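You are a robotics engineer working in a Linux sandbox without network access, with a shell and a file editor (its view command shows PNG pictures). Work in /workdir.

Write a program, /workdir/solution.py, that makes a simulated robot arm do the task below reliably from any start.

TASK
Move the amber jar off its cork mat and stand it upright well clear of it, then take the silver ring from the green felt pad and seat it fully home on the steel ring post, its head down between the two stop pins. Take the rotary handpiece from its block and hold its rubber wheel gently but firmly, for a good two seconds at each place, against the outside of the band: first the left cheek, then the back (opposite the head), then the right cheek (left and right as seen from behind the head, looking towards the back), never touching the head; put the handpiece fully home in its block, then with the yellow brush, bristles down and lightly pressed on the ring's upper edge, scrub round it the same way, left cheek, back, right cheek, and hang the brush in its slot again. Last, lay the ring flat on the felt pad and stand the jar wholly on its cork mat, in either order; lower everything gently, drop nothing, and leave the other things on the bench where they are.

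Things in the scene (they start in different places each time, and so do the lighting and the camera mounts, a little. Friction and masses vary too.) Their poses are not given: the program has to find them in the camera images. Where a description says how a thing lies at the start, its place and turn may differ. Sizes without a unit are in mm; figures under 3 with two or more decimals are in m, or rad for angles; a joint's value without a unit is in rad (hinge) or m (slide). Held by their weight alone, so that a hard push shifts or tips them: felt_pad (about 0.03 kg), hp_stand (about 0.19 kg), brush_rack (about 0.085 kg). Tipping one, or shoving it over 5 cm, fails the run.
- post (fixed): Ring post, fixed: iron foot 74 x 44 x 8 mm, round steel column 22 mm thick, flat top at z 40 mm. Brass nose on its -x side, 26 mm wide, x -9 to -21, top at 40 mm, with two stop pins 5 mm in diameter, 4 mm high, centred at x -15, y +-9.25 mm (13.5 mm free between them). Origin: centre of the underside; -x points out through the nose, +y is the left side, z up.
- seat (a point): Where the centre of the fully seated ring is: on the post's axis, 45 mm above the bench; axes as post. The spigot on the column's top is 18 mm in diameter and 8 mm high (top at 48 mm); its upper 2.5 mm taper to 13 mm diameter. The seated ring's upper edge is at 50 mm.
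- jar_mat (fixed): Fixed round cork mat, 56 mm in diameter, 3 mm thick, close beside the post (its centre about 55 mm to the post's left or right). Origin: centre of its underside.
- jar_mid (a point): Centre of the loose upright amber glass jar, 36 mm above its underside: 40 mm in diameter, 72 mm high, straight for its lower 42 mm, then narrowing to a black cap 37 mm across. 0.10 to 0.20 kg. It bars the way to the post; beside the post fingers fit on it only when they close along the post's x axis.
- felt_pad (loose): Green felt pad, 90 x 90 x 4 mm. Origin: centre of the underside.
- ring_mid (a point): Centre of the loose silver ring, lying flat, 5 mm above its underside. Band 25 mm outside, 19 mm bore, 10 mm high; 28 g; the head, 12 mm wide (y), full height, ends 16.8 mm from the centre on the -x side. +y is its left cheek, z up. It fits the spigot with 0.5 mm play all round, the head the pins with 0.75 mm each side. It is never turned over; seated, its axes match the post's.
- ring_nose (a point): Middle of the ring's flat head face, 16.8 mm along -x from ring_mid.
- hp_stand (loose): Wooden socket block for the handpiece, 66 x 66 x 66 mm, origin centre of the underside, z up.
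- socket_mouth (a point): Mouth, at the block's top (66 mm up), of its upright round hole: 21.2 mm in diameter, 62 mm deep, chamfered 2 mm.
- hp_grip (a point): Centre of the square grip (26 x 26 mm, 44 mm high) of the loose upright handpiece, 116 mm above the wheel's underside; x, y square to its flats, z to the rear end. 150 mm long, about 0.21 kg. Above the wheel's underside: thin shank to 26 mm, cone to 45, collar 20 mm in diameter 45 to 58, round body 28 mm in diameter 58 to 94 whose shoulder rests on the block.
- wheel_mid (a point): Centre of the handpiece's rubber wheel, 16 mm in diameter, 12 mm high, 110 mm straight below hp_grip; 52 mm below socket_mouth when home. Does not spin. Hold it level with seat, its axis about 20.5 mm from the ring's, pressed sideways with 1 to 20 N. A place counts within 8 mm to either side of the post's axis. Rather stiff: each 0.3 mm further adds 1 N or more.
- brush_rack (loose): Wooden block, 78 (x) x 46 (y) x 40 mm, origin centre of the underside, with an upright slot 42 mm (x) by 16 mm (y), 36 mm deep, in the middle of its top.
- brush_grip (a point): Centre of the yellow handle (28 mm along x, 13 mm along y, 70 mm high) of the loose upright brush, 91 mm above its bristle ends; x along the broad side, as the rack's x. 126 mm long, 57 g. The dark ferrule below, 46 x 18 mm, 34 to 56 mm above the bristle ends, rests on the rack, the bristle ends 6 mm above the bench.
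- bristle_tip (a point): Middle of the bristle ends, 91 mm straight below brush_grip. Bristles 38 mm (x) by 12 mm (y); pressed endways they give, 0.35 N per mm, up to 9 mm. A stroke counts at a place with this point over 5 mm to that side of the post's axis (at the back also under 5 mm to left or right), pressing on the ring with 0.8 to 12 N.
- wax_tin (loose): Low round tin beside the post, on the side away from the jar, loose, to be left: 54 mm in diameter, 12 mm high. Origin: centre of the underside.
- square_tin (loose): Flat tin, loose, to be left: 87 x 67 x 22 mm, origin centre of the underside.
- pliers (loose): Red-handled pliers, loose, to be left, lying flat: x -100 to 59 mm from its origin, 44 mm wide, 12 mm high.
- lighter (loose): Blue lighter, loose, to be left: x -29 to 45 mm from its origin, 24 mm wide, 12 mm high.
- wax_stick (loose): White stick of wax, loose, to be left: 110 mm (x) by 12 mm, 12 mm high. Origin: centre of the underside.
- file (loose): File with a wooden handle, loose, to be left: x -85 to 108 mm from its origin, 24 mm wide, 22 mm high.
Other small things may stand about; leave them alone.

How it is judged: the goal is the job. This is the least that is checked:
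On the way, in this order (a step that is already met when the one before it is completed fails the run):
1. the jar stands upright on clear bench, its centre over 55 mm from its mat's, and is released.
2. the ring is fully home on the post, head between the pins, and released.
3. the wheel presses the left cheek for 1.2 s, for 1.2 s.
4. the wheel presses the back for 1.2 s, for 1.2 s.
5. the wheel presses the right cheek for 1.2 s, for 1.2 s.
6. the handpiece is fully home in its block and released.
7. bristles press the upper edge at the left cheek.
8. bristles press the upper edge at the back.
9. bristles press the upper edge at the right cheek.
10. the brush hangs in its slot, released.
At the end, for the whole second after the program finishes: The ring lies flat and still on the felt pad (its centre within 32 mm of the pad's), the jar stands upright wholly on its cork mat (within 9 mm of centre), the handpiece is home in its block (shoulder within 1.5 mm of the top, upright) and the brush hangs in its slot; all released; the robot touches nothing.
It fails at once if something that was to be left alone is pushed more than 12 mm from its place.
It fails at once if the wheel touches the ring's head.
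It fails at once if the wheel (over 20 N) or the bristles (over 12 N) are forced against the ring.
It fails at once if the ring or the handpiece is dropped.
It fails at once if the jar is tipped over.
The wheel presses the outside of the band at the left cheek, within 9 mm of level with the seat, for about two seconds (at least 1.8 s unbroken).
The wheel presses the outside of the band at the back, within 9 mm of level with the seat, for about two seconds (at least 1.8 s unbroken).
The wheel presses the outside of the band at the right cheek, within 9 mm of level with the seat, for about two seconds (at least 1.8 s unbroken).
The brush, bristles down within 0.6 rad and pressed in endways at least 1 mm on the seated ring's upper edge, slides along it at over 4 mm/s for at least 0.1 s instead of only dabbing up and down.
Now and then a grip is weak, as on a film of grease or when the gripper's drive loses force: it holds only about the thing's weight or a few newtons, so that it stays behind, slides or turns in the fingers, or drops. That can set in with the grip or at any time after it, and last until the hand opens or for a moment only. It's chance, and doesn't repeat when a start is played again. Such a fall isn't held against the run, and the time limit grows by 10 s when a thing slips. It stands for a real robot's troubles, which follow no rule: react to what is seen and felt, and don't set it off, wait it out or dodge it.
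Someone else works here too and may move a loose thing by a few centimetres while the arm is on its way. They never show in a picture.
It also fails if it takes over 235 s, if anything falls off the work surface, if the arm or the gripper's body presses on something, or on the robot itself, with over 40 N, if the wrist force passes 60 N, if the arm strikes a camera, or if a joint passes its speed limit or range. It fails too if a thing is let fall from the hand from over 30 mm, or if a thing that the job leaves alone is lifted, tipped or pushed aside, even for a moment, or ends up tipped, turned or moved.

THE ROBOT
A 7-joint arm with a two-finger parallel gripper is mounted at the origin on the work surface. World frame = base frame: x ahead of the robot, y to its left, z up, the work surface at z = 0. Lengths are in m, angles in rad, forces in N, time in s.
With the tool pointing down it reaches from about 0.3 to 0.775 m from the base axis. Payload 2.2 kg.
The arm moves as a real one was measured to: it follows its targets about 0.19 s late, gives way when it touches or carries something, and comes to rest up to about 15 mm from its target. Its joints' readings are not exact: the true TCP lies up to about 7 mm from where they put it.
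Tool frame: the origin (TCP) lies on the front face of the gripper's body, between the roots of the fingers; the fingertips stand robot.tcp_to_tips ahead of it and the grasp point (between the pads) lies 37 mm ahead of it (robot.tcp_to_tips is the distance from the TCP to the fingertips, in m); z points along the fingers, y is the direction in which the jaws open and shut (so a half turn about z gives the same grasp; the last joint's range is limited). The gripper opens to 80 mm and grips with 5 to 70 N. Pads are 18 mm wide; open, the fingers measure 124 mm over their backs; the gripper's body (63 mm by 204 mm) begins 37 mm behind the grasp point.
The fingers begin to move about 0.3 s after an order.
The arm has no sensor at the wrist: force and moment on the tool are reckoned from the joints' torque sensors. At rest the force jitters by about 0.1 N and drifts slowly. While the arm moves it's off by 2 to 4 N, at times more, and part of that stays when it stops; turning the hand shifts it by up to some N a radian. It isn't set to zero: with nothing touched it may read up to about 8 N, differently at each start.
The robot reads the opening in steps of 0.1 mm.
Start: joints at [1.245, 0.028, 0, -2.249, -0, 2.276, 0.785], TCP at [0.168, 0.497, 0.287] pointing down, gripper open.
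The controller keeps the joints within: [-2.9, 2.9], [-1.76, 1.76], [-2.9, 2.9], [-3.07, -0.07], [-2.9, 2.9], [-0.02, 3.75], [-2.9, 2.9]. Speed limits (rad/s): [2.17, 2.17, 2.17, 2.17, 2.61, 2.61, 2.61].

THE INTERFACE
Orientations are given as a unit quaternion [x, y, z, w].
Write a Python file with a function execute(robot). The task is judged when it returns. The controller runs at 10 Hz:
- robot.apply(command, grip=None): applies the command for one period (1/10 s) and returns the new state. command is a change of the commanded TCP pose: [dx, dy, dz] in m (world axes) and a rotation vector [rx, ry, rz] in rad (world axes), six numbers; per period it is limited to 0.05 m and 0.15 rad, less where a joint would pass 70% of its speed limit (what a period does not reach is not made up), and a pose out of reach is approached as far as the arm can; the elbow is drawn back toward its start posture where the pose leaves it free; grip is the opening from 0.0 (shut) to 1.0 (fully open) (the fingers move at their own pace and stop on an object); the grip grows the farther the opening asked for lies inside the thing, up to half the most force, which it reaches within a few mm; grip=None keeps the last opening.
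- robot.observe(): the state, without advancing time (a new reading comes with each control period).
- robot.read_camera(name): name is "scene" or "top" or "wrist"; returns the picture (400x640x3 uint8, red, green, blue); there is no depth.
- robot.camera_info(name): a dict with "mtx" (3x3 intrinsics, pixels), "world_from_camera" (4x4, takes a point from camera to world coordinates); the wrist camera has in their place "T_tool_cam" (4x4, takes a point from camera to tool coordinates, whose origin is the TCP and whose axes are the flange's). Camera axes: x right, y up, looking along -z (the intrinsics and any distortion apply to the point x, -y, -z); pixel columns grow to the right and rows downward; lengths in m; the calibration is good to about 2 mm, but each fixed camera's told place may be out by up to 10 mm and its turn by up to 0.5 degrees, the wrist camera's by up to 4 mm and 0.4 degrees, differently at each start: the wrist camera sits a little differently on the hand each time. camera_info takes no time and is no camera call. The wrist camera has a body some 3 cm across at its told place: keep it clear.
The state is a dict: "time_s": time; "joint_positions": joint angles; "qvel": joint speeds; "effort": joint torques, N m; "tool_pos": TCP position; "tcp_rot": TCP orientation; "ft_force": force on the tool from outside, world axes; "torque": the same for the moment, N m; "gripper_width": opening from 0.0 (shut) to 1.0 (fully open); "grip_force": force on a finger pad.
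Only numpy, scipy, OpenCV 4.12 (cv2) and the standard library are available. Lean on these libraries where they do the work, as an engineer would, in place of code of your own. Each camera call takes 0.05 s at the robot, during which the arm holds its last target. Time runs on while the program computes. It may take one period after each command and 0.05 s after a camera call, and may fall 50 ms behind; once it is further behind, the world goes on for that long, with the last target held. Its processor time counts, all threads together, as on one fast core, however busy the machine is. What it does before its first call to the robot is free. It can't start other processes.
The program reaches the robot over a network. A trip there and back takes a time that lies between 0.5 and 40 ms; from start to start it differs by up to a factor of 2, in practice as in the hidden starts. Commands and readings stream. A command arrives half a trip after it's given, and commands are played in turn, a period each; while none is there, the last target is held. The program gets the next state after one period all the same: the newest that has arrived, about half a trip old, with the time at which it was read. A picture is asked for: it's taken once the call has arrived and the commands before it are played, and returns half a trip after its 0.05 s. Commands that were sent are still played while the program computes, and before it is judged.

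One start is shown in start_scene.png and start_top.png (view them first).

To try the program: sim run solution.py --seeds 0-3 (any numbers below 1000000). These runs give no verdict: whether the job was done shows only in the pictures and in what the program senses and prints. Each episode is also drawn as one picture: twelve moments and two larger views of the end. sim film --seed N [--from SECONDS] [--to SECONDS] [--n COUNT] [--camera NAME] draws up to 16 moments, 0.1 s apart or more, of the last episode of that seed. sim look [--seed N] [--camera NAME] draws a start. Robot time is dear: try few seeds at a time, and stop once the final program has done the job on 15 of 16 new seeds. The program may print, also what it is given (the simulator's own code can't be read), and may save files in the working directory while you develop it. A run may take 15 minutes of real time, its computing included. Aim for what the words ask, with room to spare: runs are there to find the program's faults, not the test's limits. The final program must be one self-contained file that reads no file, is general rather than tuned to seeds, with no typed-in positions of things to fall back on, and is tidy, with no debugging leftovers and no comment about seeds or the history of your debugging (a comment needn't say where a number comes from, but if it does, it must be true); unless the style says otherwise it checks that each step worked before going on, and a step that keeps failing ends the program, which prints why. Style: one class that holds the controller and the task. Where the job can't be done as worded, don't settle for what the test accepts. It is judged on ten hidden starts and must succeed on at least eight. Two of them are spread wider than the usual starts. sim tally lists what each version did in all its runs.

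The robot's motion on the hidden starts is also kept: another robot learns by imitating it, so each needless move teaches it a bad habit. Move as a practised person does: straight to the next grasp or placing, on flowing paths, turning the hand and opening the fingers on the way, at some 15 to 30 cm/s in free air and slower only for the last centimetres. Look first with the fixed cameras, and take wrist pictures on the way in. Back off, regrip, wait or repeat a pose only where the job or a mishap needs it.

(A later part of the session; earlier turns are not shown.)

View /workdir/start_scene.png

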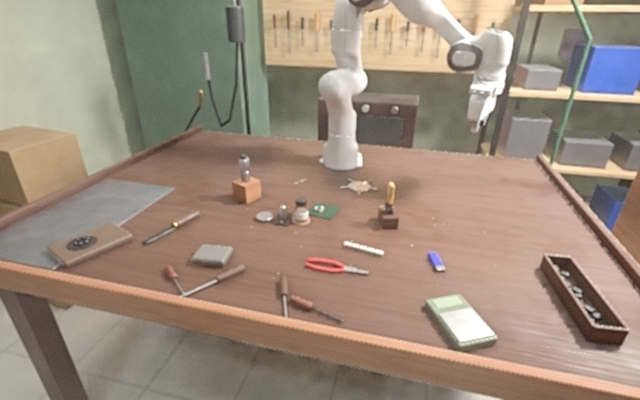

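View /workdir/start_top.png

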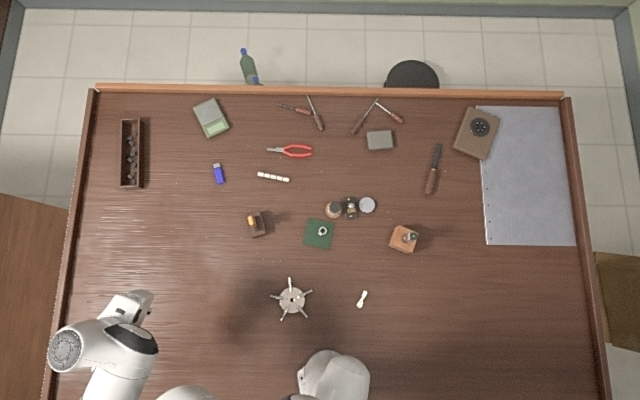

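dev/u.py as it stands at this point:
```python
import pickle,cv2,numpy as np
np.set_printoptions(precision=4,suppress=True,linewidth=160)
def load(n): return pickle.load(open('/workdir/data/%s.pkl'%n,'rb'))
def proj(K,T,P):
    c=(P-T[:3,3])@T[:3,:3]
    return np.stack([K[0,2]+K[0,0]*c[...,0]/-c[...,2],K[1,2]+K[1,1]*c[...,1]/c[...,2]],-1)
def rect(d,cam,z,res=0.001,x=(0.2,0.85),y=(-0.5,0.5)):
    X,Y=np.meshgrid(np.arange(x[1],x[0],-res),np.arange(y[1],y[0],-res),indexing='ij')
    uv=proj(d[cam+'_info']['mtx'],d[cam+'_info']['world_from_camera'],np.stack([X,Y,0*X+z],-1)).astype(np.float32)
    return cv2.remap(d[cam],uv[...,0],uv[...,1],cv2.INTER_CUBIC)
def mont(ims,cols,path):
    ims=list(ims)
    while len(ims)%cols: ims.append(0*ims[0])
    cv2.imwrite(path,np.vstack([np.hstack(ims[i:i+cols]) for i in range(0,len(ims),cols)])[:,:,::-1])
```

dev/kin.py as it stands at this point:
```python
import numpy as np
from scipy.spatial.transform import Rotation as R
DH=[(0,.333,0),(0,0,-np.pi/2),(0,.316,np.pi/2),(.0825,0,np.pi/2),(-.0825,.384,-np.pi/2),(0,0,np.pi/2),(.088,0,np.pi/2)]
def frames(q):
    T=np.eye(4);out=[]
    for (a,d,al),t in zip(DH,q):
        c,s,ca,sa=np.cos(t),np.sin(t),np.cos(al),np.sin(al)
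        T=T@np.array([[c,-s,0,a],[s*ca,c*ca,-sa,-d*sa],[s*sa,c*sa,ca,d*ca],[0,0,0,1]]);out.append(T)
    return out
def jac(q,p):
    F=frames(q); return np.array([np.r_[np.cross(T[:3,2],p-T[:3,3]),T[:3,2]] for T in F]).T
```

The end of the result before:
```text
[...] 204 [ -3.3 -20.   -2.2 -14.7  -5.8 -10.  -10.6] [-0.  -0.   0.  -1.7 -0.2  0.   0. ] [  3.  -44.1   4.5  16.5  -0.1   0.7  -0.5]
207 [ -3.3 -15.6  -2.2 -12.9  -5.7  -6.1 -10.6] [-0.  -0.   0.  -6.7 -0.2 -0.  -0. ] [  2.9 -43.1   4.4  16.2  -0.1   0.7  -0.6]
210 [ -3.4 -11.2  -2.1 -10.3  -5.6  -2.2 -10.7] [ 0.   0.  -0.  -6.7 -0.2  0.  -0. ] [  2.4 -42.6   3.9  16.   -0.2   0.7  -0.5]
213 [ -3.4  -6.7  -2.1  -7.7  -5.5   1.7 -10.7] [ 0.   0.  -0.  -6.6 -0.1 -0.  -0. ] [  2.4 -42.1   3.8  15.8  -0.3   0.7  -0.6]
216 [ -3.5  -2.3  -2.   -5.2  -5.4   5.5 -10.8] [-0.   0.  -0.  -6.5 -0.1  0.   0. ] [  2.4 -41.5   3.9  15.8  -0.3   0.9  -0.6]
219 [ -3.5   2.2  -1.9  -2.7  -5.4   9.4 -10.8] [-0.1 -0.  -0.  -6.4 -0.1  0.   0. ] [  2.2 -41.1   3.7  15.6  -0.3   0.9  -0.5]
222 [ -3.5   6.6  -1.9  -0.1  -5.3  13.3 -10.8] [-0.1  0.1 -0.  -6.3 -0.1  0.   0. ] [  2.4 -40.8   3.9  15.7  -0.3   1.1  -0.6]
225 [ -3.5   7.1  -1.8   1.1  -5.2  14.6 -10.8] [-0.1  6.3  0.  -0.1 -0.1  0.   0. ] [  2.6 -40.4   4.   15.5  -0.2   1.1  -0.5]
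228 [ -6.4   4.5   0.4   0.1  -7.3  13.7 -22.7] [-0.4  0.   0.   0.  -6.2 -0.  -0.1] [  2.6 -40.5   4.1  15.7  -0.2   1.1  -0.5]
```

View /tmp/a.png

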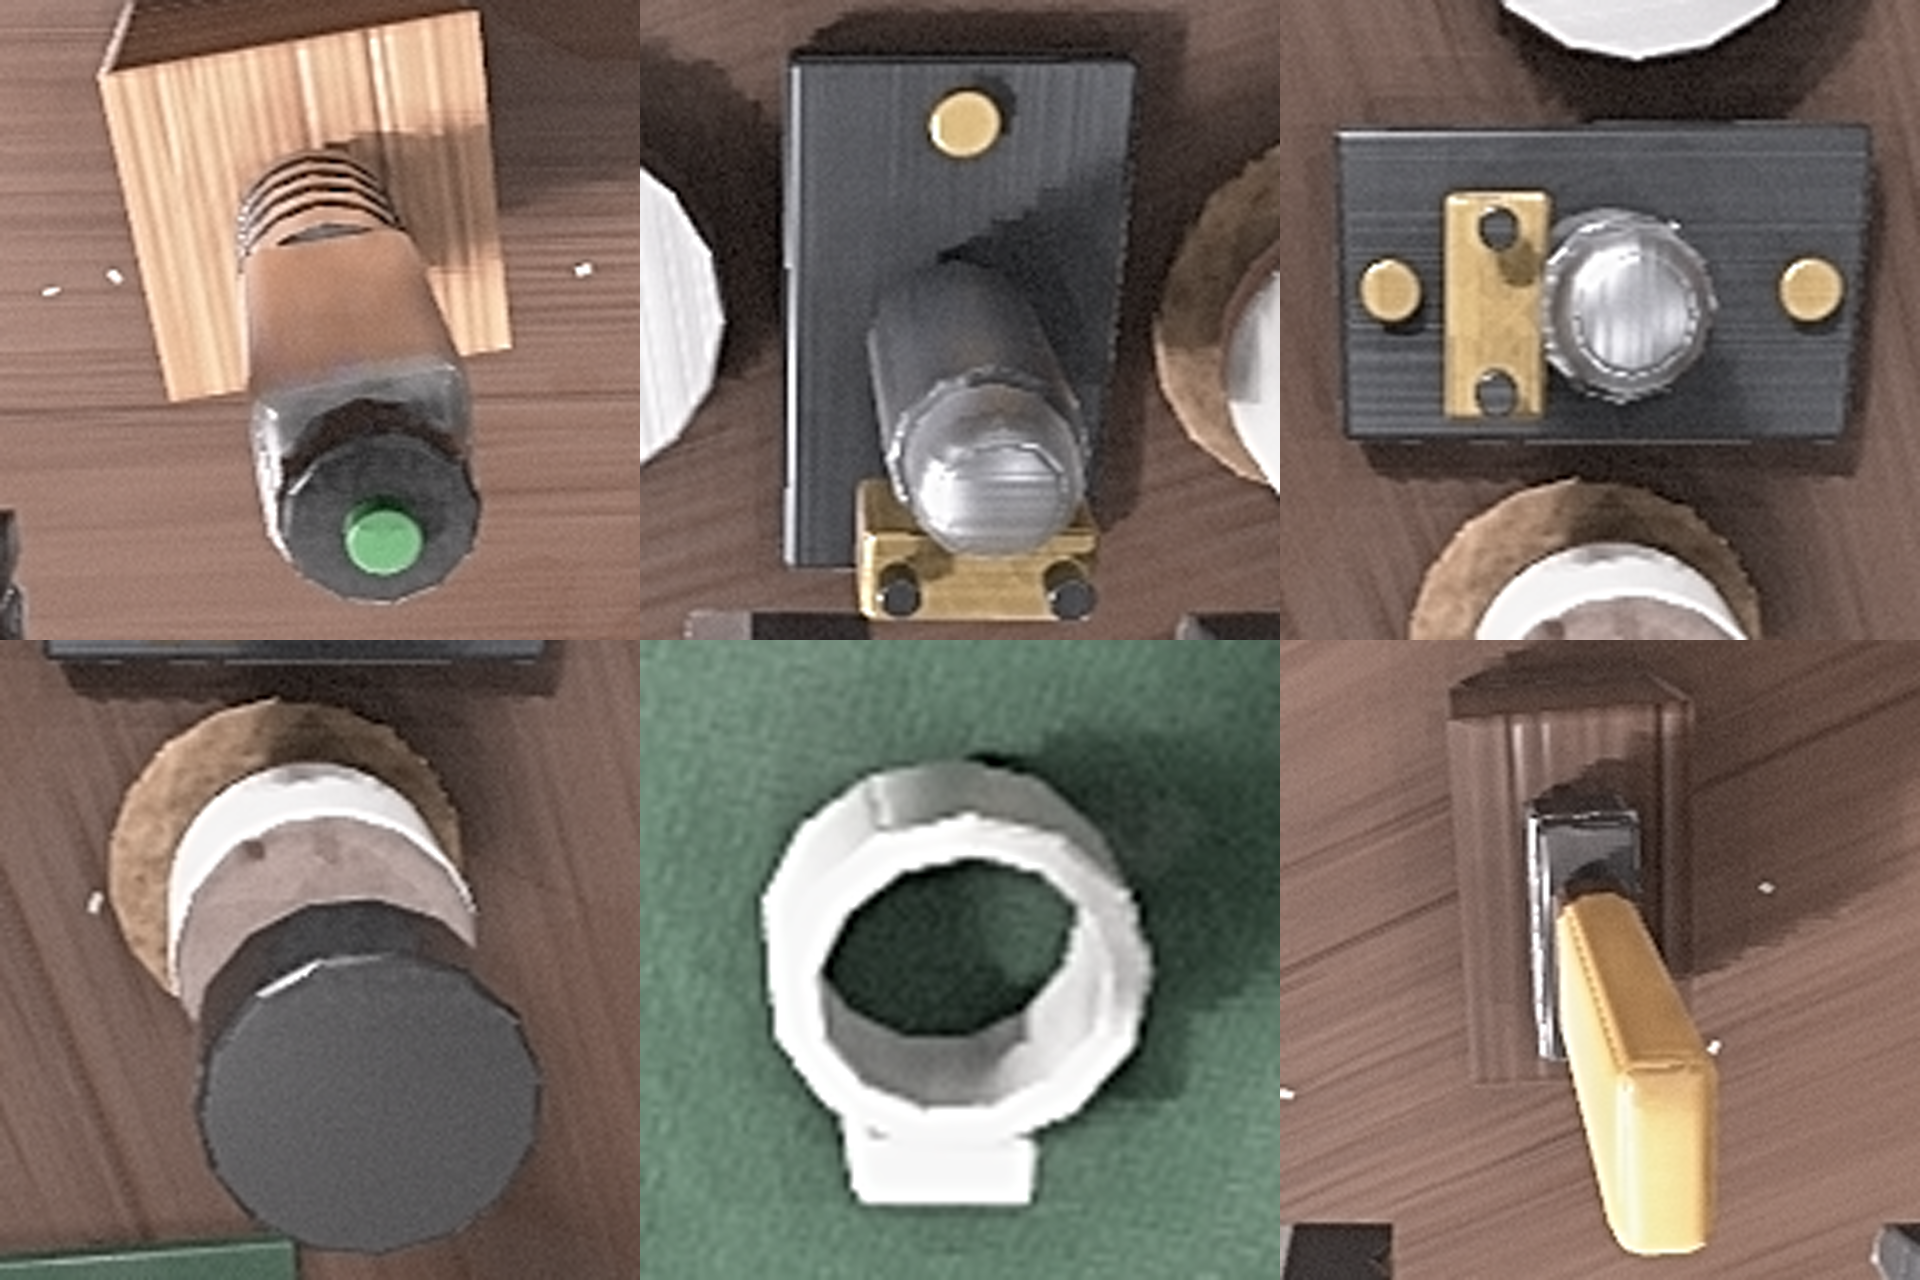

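```bash
cd /workdir/dev; cat > ident.py <<'E'
from u import *; from kin import *
from scipy.optimize import least_squares
log,pics=load('p1')
TT=np.eye(4);TT[:3,:3]=R.from_euler('z',-np.pi/4).as_matrix();TT[2,3]=.173
def fk(q): return frames(q)[-1]@TT
q=np.array([l[2]['joint_positions'] for l in log]); qv=np.array([l[2]['qvel'] for l in log]); t=np.array([l[2]['time_s'] for l in log])
q0=np.array([1.245,0.028,0,-2.249,0,2.276,.785])
def targets(g):
    qd=q[0].copy();out=[]
    for cp,cq,s in log:
        for it in range(3):
            T=fk(qd);J=jac(qd,T[:3,3]);Ji=np.linalg.pinv(J)
            e=np.r_[cp-T[:3,3],(R.from_quat(cq)*R.from_matrix(T[:3,:3]).inv()).as_rotvec()]
            qd=qd+Ji@e+(it==0)*g*(np.eye(7)-Ji@J)@(q0-qd)
        out.append(qd)
    return np.array(out)
v=np.gradient(q,t,axis=0); acc=np.gradient(v,t,axis=0)
Js=np.array([jac(x,(frames(x)[-1]@[0,0,.107,1])[:3]) for x in q])
Kq=np.array([40,30,50,25,35,25,10.]);Dq=np.array([4,6,5,5,3,2,1.])
if __name__=='__main__':
  for g in (.02,.03,.04,.05,.1):
    qd=targets(g); e=np.vstack([qd[:1],(qd[1:]+qd[:-1])/2])-q
    for kx in (400,750,1000):
        K=np.einsum('nai,a,naj->nij',Js,np.array([kx]*3+[15]*3),Js)+np.diag(Kq)
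        D=np.einsum('nai,a,naj->nij',Js,np.array([37]*3+[2]*3),Js)+np.diag(Dq)
        tau=np.einsum('nij,nj->ni',K,e); kv=np.einsum('nij,nj->ni',K,v); dv=np.einsum('nij,nj->ni',D,v)
        o=[]
        for j in range(7):
            m=(abs(v[:,j])>.003)&(abs(acc).max(1)<.08)&(abs(v).max(1)<.05)
            A=np.c_[np.sign(v[m,j]),np.ones(m.sum())]; b=(tau-dv-.05*kv)[m,j]
            c=np.linalg.lstsq(A,b,rcond=None)[0]; o.append('%.2f/%.2f/%.3f'%(*c,np.std(b-A@c)))
        print(g,kx,*o)
E
python3 ident.py
```

```text
0.02 400 0.08/13.40/2.391 0.82/7.40/0.224 -0.97/-17.84/2.631 1.14/-3.91/0.356 -5.90/5.90/0.322 -0.14/-0.14/0.798 -0.06/-1.89/0.304
0.02 750 0.43/12.93/2.376 1.17/11.93/0.504 -1.08/-18.18/2.666 1.80/-7.01/0.624 -5.90/5.90/0.319 -0.25/-0.25/1.013 -0.06/-1.89/0.304
0.02 1000 0.68/12.59/2.380 1.43/15.16/0.706 -1.16/-18.42/2.721 2.26/-9.22/0.829 -5.91/5.91/0.317 -0.32/-0.32/1.168 -0.06/-1.89/0.304
0.03 400 0.30/13.59/2.429 0.79/7.36/0.244 -0.67/-18.06/2.651 1.15/-3.88/0.354 -5.87/5.87/0.311 -0.16/-0.16/0.797 -0.03/-1.91/0.300
0.03 750 0.65/13.12/2.419 1.12/11.85/0.538 -0.78/-18.40/2.680 1.81/-6.95/0.615 -5.87/5.87/0.308 -0.27/-0.27/1.016 -0.03/-1.91/0.300
0.03 1000 0.90/12.78/2.426 1.36/15.07/0.751 -0.85/-18.64/2.730 2.29/-9.15/0.815 -5.88/5.88/0.306 -0.35/-0.35/1.174 -0.03/-1.91/0.300
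0.04 400 0.45/13.71/2.452 0.76/7.32/0.263 -0.47/-18.21/2.663 1.17/-3.85/0.357 -5.84/5.84/0.318 -0.17/-0.17/0.793 -0.01/-1.92/0.297
0.04 750 0.80/13.24/2.444 1.07/11.80/0.572 -0.57/-18.55/2.686 1.84/-6.91/0.616 -5.85/5.85/0.314 -0.29/-0.29/1.014 -0.01/-1.92/0.297
0.04 1000 1.05/12.90/2.453 1.29/15.00/0.794 -0.64/-18.79/2.732 2.32/-9.09/0.815 -5.85/5.85/0.312 -0.37/-0.37/1.173 -0.01/-1.92/0.297
0.05 400 0.55/13.78/2.468 0.73/7.30/0.279 -0.34/-18.29/2.672 1.19/-3.83/0.361 -5.82/5.82/0.332 -0.17/-0.17/0.788 0.00/-1.93/0.296
0.05 750 0.89/13.31/2.462 1.02/11.76/0.598 -0.43/-18.63/2.691 1.87/-6.87/0.620 -5.83/5.83/0.328 -0.30/-0.30/1.009 0.00/-1.93/0.296
0.05 1000 1.14/12.97/2.471 1.23/14.95/0.828 -0.50/-18.88/2.732 2.36/-9.05/0.819 -5.83/5.83/0.325 -0.38/-0.38/1.169 0.00/-1.93/0.296
0.1 400 0.63/13.79/2.495 0.66/7.26/0.310 -0.24/-18.31/2.693 1.23/-3.79/0.374 -5.79/5.79/0.386 -0.18/-0.18/0.757 0.01/-1.93/0.293
0.1 750 0.97/13.33/2.490 0.91/11.69/0.648 -0.32/-18.65/2.699 1.95/-6.80/0.642 -5.80/5.80/0.382 -0.30/-0.30/0.971 0.01/-1.93/0.293
0.1 1000 1.21/12.99/2.501 1.09/14.86/0.892 -0.39/-18.89/2.731 2.46/-8.95/0.845 -5.80/5.80/0.379 -0.39/-0.39/1.127 0.01/-1.93/0.293
```

```bash
cd /workdir/dev; python3 - <<'E'
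from ident import *
qd=targets(.04)
for i in range(0,len(q),12): print(i,q[i],qd[i])
np.set_printoptions(precision=2,linewidth=200)
for kx in (400,750):
  print(kx)
  for i in list(range(84,228,4)):
    cp,cq,s=log[i]; J=jac(q[i],s['tool_pos'])
    e=np.linalg.pinv(J)@np.r_[cp-s['tool_pos'],(R.from_quat(cq)*R.from_quat(s['tcp_rot']).inv()).as_rotvec()]
    K=Js[i].T@np.diag([kx]*3+[15]*3)@Js[i]+np.diag(Kq)
    print(i,K@(e-.19*np.linalg.pinv(J)@J@v[i]),v[i]*1e3)
E
```

```text
0 [ 1.2449  0.0265  0.0001 -2.2524 -0.      2.2764  0.7854] [ 1.2414  0.026  -0.0035 -2.2536  0.0001  2.2771  0.7922]
12 [ 0.9895  0.1205 -0.2128 -2.1624  0.0202  2.2776  1.2172] [ 0.9798  0.2179 -0.2872 -2.0499  0.0793  2.2574  1.3192]
24 [ 0.8475  0.2459 -0.1987 -2.0235  0.0548  2.2732  1.3948] [ 0.9571  0.3006 -0.3142 -2.0136  0.1226  2.2965  1.36  ]
36 [ 0.7767  0.3311 -0.1304 -2.028   0.0549  2.3366  1.3979] [ 0.9325  0.324  -0.3355 -2.0576  0.1492  2.359   1.3202]
48 [ 0.3788  0.2945 -0.2285 -2.087   0.0702  2.3613  1.1713] [ 0.6011  0.3629 -0.5133 -2.0366  0.2453  2.3409  1.0257]
60 [ 0.2662  0.3575 -0.1649 -2.0616  0.0736  2.4026  1.1457] [ 0.5514  0.4886 -0.4558 -2.0422  0.3341  2.4599  0.965 ]
72 [ 0.2056  0.4635 -0.1006 -2.0584  0.0736  2.5043  1.1457] [ 0.5195  0.5549 -0.415  -2.0343  0.3719  2.5171  0.9401]
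84 [ 0.1716  0.504  -0.0666 -2.0583  0.0595  2.5436  1.1457] [ 0.5115  0.5598 -0.4069 -2.031   0.3695  2.5206  0.9417]
96 [ 0.1527  0.5101 -0.0493 -2.041   0.0447  2.5436  1.1537] [ 0.4995  0.5776 -0.4005 -1.9979  0.3667  2.5059  0.9443]
108 [ 0.14    0.5259 -0.0379 -2.0171  0.035   2.5436  1.1593] [ 0.492   0.5862 -0.3958 -1.9812  0.3638  2.4988  0.9466]
120 [ 0.1343  0.5259 -0.0312 -2.02    0.0288  2.5436  1.1649] [ 0.4986  0.567  -0.3967 -2.015   0.3615  2.5146  0.9472]
132 [ 0.1315  0.5259 -0.0272 -2.0306  0.0251  2.5436  1.1686] [ 0.5047  0.5563 -0.3984 -2.034   0.3612  2.5234  0.9482]
144 [ 0.1313  0.5259 -0.0167 -2.0306  0.0204  2.5436  1.1822] [ 0.5168  0.5581 -0.3969 -2.0304  0.3602  2.5219  0.9631]
156 [ 0.1313  0.5259 -0.0083 -2.0306  0.0175  2.5436  1.1928] [ 0.5228  0.5591 -0.3962 -2.0285  0.3597  2.521   0.9705]
168 [ 0.1267  0.5259 -0.0083 -2.0306  0.0174  2.5436  1.1928] [ 0.5113  0.5573 -0.3982 -2.0323  0.3612  2.5225  0.9553]
180 [ 0.1166  0.5259 -0.0083 -2.0306  0.0154  2.5436  1.1928] [ 0.5051  0.5549 -0.4001 -2.0345  0.3613  2.5221  0.9469]
192 [ 0.1166  0.5169 -0.0083 -2.0306  0.0149  2.5436  1.1928] [ 0.5123  0.5375 -0.4095 -2.0375  0.3514  2.508   0.9535]
204 [ 0.1166  0.5039 -0.0083 -2.0351  0.0145  2.5436  1.1928] [ 0.5165  0.5289 -0.4148 -2.0387  0.347   2.5007  0.9564]
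216 [ 0.1166  0.5039 -0.0083 -2.0424  0.0143  2.5436  1.1928] [ 0.5101  0.5465 -0.4063 -2.036   0.3577  2.5148  0.9493]
228 [ 0.1165  0.5057 -0.0083 -2.0473  0.0142  2.5436  1.1928] [ 0.5035  0.5544 -0.3991 -2.0354  0.3604  2.5228  0.9342]
240 [-0.0751  0.4097  0.1254 -2.0888 -0.0737  2.5065  0.27  ] [ 0.2958  0.3582 -0.265  -2.119   0.1463  2.4605 -0.1809]
252 [-0.1616  0.3227  0.1768 -2.1248 -0.0788  2.4524 -0.4051] [ 0.274   0.3085 -0.2669 -2.1341  0.1227  2.4286 -0.5585]
264 [-0.1009  0.3962  0.1112 -2.1459 -0.0788  2.523  -0.4086] [ 0.2572  0.4096 -0.2432 -2.1388  0.1681  2.531  -0.5894]
276 [-0.0358  0.2983 -0.0845 -2.2957  0.0341  2.5733  0.2594] [ 0.3714  0.2791 -0.5039 -2.3577  0.2561  2.5888  0.318 ]
288 [-0.0378  0.2462 -0.1303 -2.3737  0.0471  2.6028  0.5678] [ 0.3473  0.3593 -0.4822 -2.3678  0.3613  2.6622  0.3536]
300 [-0.0877  0.3925 -0.0762 -2.3732  0.0575  2.7591  0.5678] [ 0.3661  0.2939 -0.5135 -2.3767  0.2878  2.6164  0.4058]
312 [-0.2545 -0.0025 -0.1823 -2.4311  0.0035  2.4275  0.5991] [ 0.2799 -0.0714 -0.8414 -2.4572 -0.0796  2.408   0.6427]
324 [-0.4101 -0.0288 -0.1909 -2.4622 -0.0045  2.4301  0.5952] [ 0.2912  0.0496 -0.892  -2.4756  0.0651  2.5058  0.5329]
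400
84 [-0.24 -0.33 -0.32  1.52  0.07  0.82  0.09] [-14.83   0.02  13.62   0.64 -10.2    0.37   0.52]
88 [-0.3   0.31 -0.33  1.43  0.07  0.6   0.09] [-18.24   0.    16.63  12.43 -14.26   0.     8.14]
92 [-0.3   0.74 -0.33  1.44  0.07  0.41  0.09] [-15.71   6.76  14.27  17.06 -12.18   0.01   7.11]
96 [-0.32  0.57 -0.34  1.49  0.07  0.26  0.09] [-13.43  16.81  11.96  25.03 -10.2   -0.02   5.89]
100 [-0.33  0.59 -0.35  1.48  0.07  0.09  0.09] [-11.52  15.79  10.19  24.66  -8.69   0.     4.83]
104 [-0.32  0.57 -0.35  1.34  0.07 -0.08  0.1 ] [-9.87 15.33  8.63 23.34 -7.33 -0.    4.02]
108 [-0.31  0.49 -0.35  1.23  0.07 -0.05  0.1 ] [-7.09  0.64  7.28  0.77 -6.57 -0.    4.66]
112 [-0.3   0.46 -0.34  0.54  0.07 -0.04  0.09] [-5.05  0.01  6.11 -0.01 -5.62  0.01  5.2 ]
116 [-0.27  0.42 -0.32 -0.14  0.06 -0.03  0.09] [-4.21 -0.    5.14 -0.37 -4.72 -0.    4.51]
120 [-0.25 -0.24 -0.32 -0.07  0.06  0.2   0.09] [ -3.06   0.01   4.18 -11.85  -4.02   0.01   3.96]
124 [-0.23 -0.84 -0.31 -0.08  0.06  0.4   0.08] [ -2.41  -0.02   3.5  -11.35  -3.34  -0.01   3.5 ]
128 [-0.24 -1.4  -0.32  0.06  0.06  0.6   0.08] [ -1.9   -0.     2.94 -10.52  -2.87   0.01   3.08]
132 [-0.04 -1.34 -0.15 -0.    0.05  0.58  0.09] [-2.33 -0.    2.84  0.01 -2.4   0.    2.44]
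136 [-0.01 -1.35 -0.2   0.08 -0.    0.58  0.1 ] [-0.    0.02 10.41  0.01 -4.44  0.   13.16]
140 [ 0.21 -1.35 -0.08  0.16 -0.06  0.58  0.11] [ 0.01 -0.    9.29  0.01 -3.85 -0.   12.11]
144 [ 0.41 -1.36  0.03  0.25 -0.12  0.59  0.12] [-0.   -0.    9.22 -0.   -3.52 -0.01 11.83]
148 [ 0.63 -1.36  0.14  0.34 -0.18  0.59  0.13] [-0.   -0.01  9.08  0.01 -3.22  0.   11.54]
152 [ 0.67 -1.37  0.1   0.41 -0.24  0.59  0.14] [ 0.    0.    8.32 -0.01 -2.74  0.01 10.25]
156 [ 0.54 -1.36  0.01  0.38 -0.23  0.59  0.13] [-0.02 -0.02  0.   -0.01 -0.03 -0.01  0.09]
160 [-0.28 -1.36 -0.68  0.3  -0.2   0.59  0.08] [-0.    0.    0.01 -0.01 -0.01 -0.01 -0.01]
164 [-0.87 -1.36 -1.16  0.21 -0.2   0.59  0.01] [-5.16 -0.   -0.01 -0.    0.01  0.    0.01]
168 [-0.69 -1.37 -0.91  0.13 -0.3   0.59 -0.11] [-11.45   0.01   0.     0.    -0.91   0.02   0.01]
172 [-0.78 -1.37 -0.89  0.05 -0.34  0.59 -0.2 ] [-10.69  -0.01  -0.01  -0.01  -2.06  -0.02   0.01]
176 [-0.64 -1.37 -0.68 -0.   -0.38  0.59 -0.28] [-10.23  -0.01  -0.    -0.    -2.12   0.02  -0.  ]
180 [-0.72 -1.58 -0.76  0.1  -0.37  0.58 -0.27] [ 0.01 -0.01  0.01  0.   -0.61 -0.01 -0.  ]
184 [-0.72 -2.19 -0.76  0.33 -0.36  0.5  -0.27] [ 0.   -5.13  0.    0.   -0.54  0.01  0.  ]
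188 [-0.73 -1.93 -0.77  0.02 -0.36  0.23 -0.27] [ -0.01 -11.79   0.     0.01  -0.42   0.01   0.01]
192 [-0.74 -1.98 -0.77 -0.09 -0.36  0.03 -0.26] [  0.   -10.9   -0.01  -0.49  -0.37   0.    -0.01]
196 [-0.74 -1.98 -0.77 -0.07 -0.35 -0.14 -0.26] [  0.01 -13.89  -0.    -4.76  -0.36   0.     0.  ]
200 [-0.74 -1.79 -0.77 -0.16 -0.35 -0.31 -0.26] [ -0.01 -13.33   0.02  -4.82  -0.26  -0.01   0.  ]
204 [-0.74 -1.7  -0.77 -0.12 -0.35 -0.27 -0.26] [-0.02 -0.04  0.   -1.68 -0.21  0.    0.01]
208 [-0.75 -1.23 -0.76 -0.07 -0.34 -0.1  -0.26] [ 0.    0.    0.01 -6.93 -0.19  0.    0.  ]
212 [-0.75 -0.71 -0.76 -0.07 -0.34  0.04 -0.26] [ 0.    0.01 -0.01 -6.59 -0.15 -0.01  0.01]
216 [-0.75 -0.19 -0.75 -0.07 -0.33  0.19 -0.26] [-0.02  0.   -0.01 -6.52 -0.13  0.01  0.02]
220 [-0.74  0.34 -0.73 -0.07 -0.33  0.33 -0.26] [-0.11  0.02 -0.   -6.42 -0.13 -0.02 -0.01]
224 [-0.73  0.53 -0.73  0.02 -0.32  0.48 -0.26] [-0.06  5.27  0.01 -1.95 -0.09 -0.    0.  ]
750
84 [-0.4  -0.67 -0.49  2.3   0.07  1.04  0.09] [-14.83   0.02  13.62   0.64 -10.2    0.37   0.52]
88 [-0.48  0.31 -0.52  2.08  0.07  0.79  0.09] [-18.24   0.    16.63  12.43 -14.26   0.     8.14]
92 [-0.49  0.93 -0.51  2.04  0.07  0.6   0.09] [-15.71   6.76  14.27  17.06 -12.18   0.01   7.11]
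96 [-0.51  0.64 -0.53  2.16  0.07  0.46  0.09] [-13.43  16.81  11.96  25.03 -10.2   -0.02   5.89]
100 [-0.53  0.63 -0.56  2.16  0.07  0.29  0.09] [-11.52  15.79  10.19  24.66  -8.69   0.     4.83]
104 [-0.52  0.6  -0.55  1.95  0.07  0.11  0.1 ] [-9.87 15.33  8.63 23.34 -7.33 -0.    4.02]
108 [-0.5   0.49 -0.54  1.8   0.07  0.12  0.1 ] [-7.09  0.64  7.28  0.77 -6.57 -0.    4.66]
112 [-0.49  0.6  -0.53  0.75  0.07  0.03  0.09] [-5.05  0.01  6.11 -0.01 -5.62  0.01  5.2 ]
116 [-0.46  0.69 -0.5  -0.29  0.07 -0.06  0.09] [-4.21 -0.    5.14 -0.37 -4.72 -0.    4.51]
120 [-0.42 -0.33 -0.48 -0.09  0.07  0.19  0.09] [ -3.06   0.01   4.18 -11.85  -4.02   0.01   3.96]
124 [-0.39 -1.22 -0.47 -0.02  0.07  0.41  0.08] [ -2.41  -0.02   3.5  -11.35  -3.34  -0.01   3.5 ]
128 [-0.4  -2.1  -0.49  0.28  0.07  0.64  0.08] [ -1.9   -0.     2.94 -10.52  -2.87   0.01   3.08]
132 [-0.06 -1.99 -0.18  0.17  0.05  0.6   0.09] [-2.33 -0.    2.84  0.01 -2.4   0.    2.44]
136 [-0.04 -2.02 -0.24  0.3  -0.    0.62  0.1 ] [-0.    0.02 10.41  0.01 -4.44  0.   13.16]
140 [ 0.31 -2.05  0.02  0.43 -0.06  0.63  0.11] [ 0.01 -0.    9.29  0.01 -3.85 -0.   12.11]
144 [ 0.64 -2.08  0.25  0.56 -0.12  0.65  0.12] [-0.   -0.    9.22 -0.   -3.52 -0.01 11.83]
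148 [ 0.98 -2.1   0.49  0.69 -0.19  0.66  0.13] [-0.   -0.01  9.08  0.01 -3.22  0.   11.54]
152 [ 1.02 -2.12  0.46  0.8  -0.25  0.67  0.14] [ 0.    0.    8.32 -0.01 -2.74  0.01 10.25]
156 [ 0.81 -2.12  0.28  0.76 -0.24  0.67  0.13] [-0.02 -0.02  0.   -0.01 -0.03 -0.01  0.09]
160 [-0.59 -2.1  -0.99  0.63 -0.19  0.66  0.08] [-0.    0.    0.01 -0.01 -0.01 -0.01 -0.01]
164 [-1.61 -2.08 -1.89  0.49 -0.19  0.65  0.01] [-5.16 -0.   -0.01 -0.    0.01  0.    0.01]
168 [-1.31 -2.06 -1.53  0.37 -0.29  0.64 -0.11] [-11.45   0.01   0.     0.    -0.91   0.02   0.01]
172 [-1.47 -2.05 -1.59  0.25 -0.32  0.63 -0.2 ] [-10.69  -0.01  -0.01  -0.01  -2.06  -0.02   0.01]
176 [-1.24 -2.04 -1.29  0.17 -0.37  0.62 -0.28] [-10.23  -0.01  -0.    -0.    -2.12   0.02  -0.  ]
180 [-1.38 -2.4  -1.42  0.36 -0.35  0.63 -0.27] [ 0.01 -0.01  0.01  0.   -0.61 -0.01 -0.  ]
184 [-1.39 -3.42 -1.43  0.83 -0.35  0.61 -0.27] [ 0.   -5.13  0.    0.   -0.54  0.01  0.  ]
188 [-1.4  -3.01 -1.43  0.34 -0.35  0.29 -0.27] [ -0.01 -11.79   0.     0.01  -0.42   0.01   0.01]
192 [-1.4  -3.1  -1.43  0.21 -0.34  0.08 -0.26] [  0.   -10.9   -0.01  -0.49  -0.37   0.    -0.01]
196 [-1.41 -3.15 -1.44  0.25 -0.34 -0.09 -0.26] [  0.01 -13.89  -0.    -4.76  -0.36   0.     0.  ]
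200 [-1.41 -2.86 -1.44  0.11 -0.34 -0.27 -0.26] [ -0.01 -13.33   0.02  -4.82  -0.26  -0.01   0.  ]
204 [-1.41 -2.72 -1.44  0.14 -0.33 -0.22 -0.26] [-0.02 -0.04  0.   -1.68 -0.21  0.    0.01]
208 [-1.42 -1.95 -1.43  0.12 -0.33 -0.07 -0.26] [ 0.    0.    0.01 -6.93 -0.19  0.    0.  ]
212 [-1.41 -1.1  -1.42  0.01 -0.32  0.05 -0.26] [ 0.    0.01 -0.01 -6.59 -0.15 -0.01  0.01]
216 [-1.41 -0.24 -1.4  -0.1  -0.32  0.18 -0.26] [-0.02  0.   -0.01 -6.52 -0.13  0.01  0.02]
220 [-1.4   0.62 -1.38 -0.21 -0.31  0.31 -0.26] [-0.11  0.02 -0.   -6.42 -0.13 -0.02 -0.01]
224 [-1.38  0.94 -1.37 -0.12 -0.31  0.45 -0.26] [-0.06  5.27  0.01 -1.95 -0.09 -0.    0.  ]
```

```bash
cd /workdir/dev; cat > arm.py <<'E'
"""Offline stand-in for the arm, fitted to logged motion."""
from u import *; from kin import *
TT=np.eye(4);TT[:3,:3]=R.from_euler('z',-np.pi/4).as_matrix();TT[2,3]=.173
def fk(q): return frames(q)[-1]@TT
MS=[4.97,.647,3.23,3.59,1.23,1.67,1.6]; CM=np.array([[0,0,-.048],[0,-.029,0],[.028,.039,-.067],[-.053,.104,.027],[-.012,.041,-.038],[.06,-.014,-.01],[.005,0,.1]]); IN=[.01,.02,.03,.025,.025,.004,.007]
def mass(q):
    F=np.array(frames(q));M=np.eye(7)*.1
    for i in range(7):
        c=F[i,:3,:3]@CM[i]+F[i,:3,3]; Jw=F[:,:3,2].T*(np.arange(7)<=i); Jv=np.cross(Jw.T,c-F[:,:3,3]).T
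        M+=MS[i]*Jv.T@Jv+IN[i]*Jw.T@Jw
    return M
Kq=np.array([40,30,50,25,35,25,10.]);Dq=np.array([4,6,5,5,3,2,1.])
class Arm:
    def __init__(s,q,f=(.55,1.25,.5,.77,.3,.45,.25),load=1.3,kx=400,ds=1,delay=.05,g=.1,ms=1):
        s.q=q.copy();s.qd=q.copy();s.v=np.zeros(7);s.f=np.array(f);s.load=load;s.kx=kx;s.ds=ds;s.delay=delay;s.g=g;s.t=0;s.ms=ms
    def observe(s):
        T=fk(s.q);return dict(time_s=s.t,joint_positions=s.q.copy(),qvel=s.v.copy(),tool_pos=T[:3,3],tcp_rot=R.from_matrix(T[:3,:3]).as_quat(),ft_force=np.zeros(3),torque=np.zeros(3),gripper_width=1.,grip_force=0.)
    def apply(s,c,grip=None):
        old=s.qd.copy();T=fk(s.qd);p=T[:3,3]+c[:3];r=R.from_rotvec(c[3:])*R.from_matrix(T[:3,:3])
        for it in range(3):
            T=fk(s.qd);J=jac(s.qd,T[:3,3]);Ji=np.linalg.pinv(J)
            s.qd=s.qd+Ji@np.r_[p-T[:3,3],(r*R.from_matrix(T[:3,:3]).inv()).as_rotvec()]-(it==0)*s.g*(np.eye(7)-Ji@J)[:,2]*s.qd[2]
        J=jac(s.q,(frames(s.q)[-1]@[0,0,.107,1])[:3]);M=mass(s.q)*s.ms
        K=J.T@np.diag([s.kx]*3+[15]*3)@J+np.diag(Kq);D=s.ds*(J.T@np.diag([37]*3+[2]*3)@J+np.diag(Dq));h=.01
        A=M+h*D
        for k in range(10):
            w=np.clip((k+1)-s.delay/h,0,1)
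            b=M@s.v+h*(K@(old+(s.qd-old)*w-s.q)-J[2]*s.load);v=s.v
            for it in range(8):
                for i in range(7):
                    x=b[i]-A[i]@v+A[i,i]*v[i]; fi=h*s.f[i]; v[i]=(x-fi if x>fi else x+fi if x<-fi else 0)/A[i,i]
            s.q=s.q+h*v
        s.t+=.1
        return s.observe()
if __name__=='__main__':
    from scipy.optimize import least_squares
    from multiprocessing import Pool
    log,pics=load('p1')
    def res(x):
        a=Arm(log[0][2]['joint_positions'],x[:7],x[7],x[8]*400,x[9],x[10]*.1,x[11]*.1,x[12]);o=a.observe();cp=o['tool_pos'];cr=R.from_quat(o['tcp_rot']);out=[]
        for p,q,s in log:
            o=a.apply(np.r_[p-cp,(R.from_quat(q)*cr.inv()).as_rotvec()]);cp=p;cr=R.from_quat(q)
            out.append(np.r_[o['tool_pos']-s['tool_pos'],.2*(R.from_quat(o['tcp_rot'])*R.from_quat(s['tcp_rot']).inv()).as_rotvec(),.02*(o['joint_positions']-s['joint_positions'])[2]]*1e3)
        return np.ravel(out)
    x=np.array([.55,1.25,.5,.77,.3,.45,.25,1.3,1,1,.5,1,1])
    print(res(x).reshape(-1,7).std(0))
    with Pool(4) as P:
        def jj(x):
            r=P.map(res,[x]+[x+.02*e for e in np.eye(len(x))]);return (np.array(r[1:])-r[0]).T/.02
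        r=least_squares(res,x,jj,max_nfev=12)
    print(r.x,r.fun.reshape(-1,7).std(0))
E
OMP_NUM_THREADS=1 OPENBLAS_NUM_THREADS=1 python3 arm.py
```

```text
[5.9184 6.6682 5.1674 0.9995 1.3397 8.1256 0.3618]
[1.5954 1.144  1.2826 0.6883 0.9181 0.8165 0.3358 1.2589 0.9847 1.4496 1.1109 1.0659 1.5232] [0.4963 0.7156 0.8343 0.4241 0.3654 0.5418 0.2889]
```

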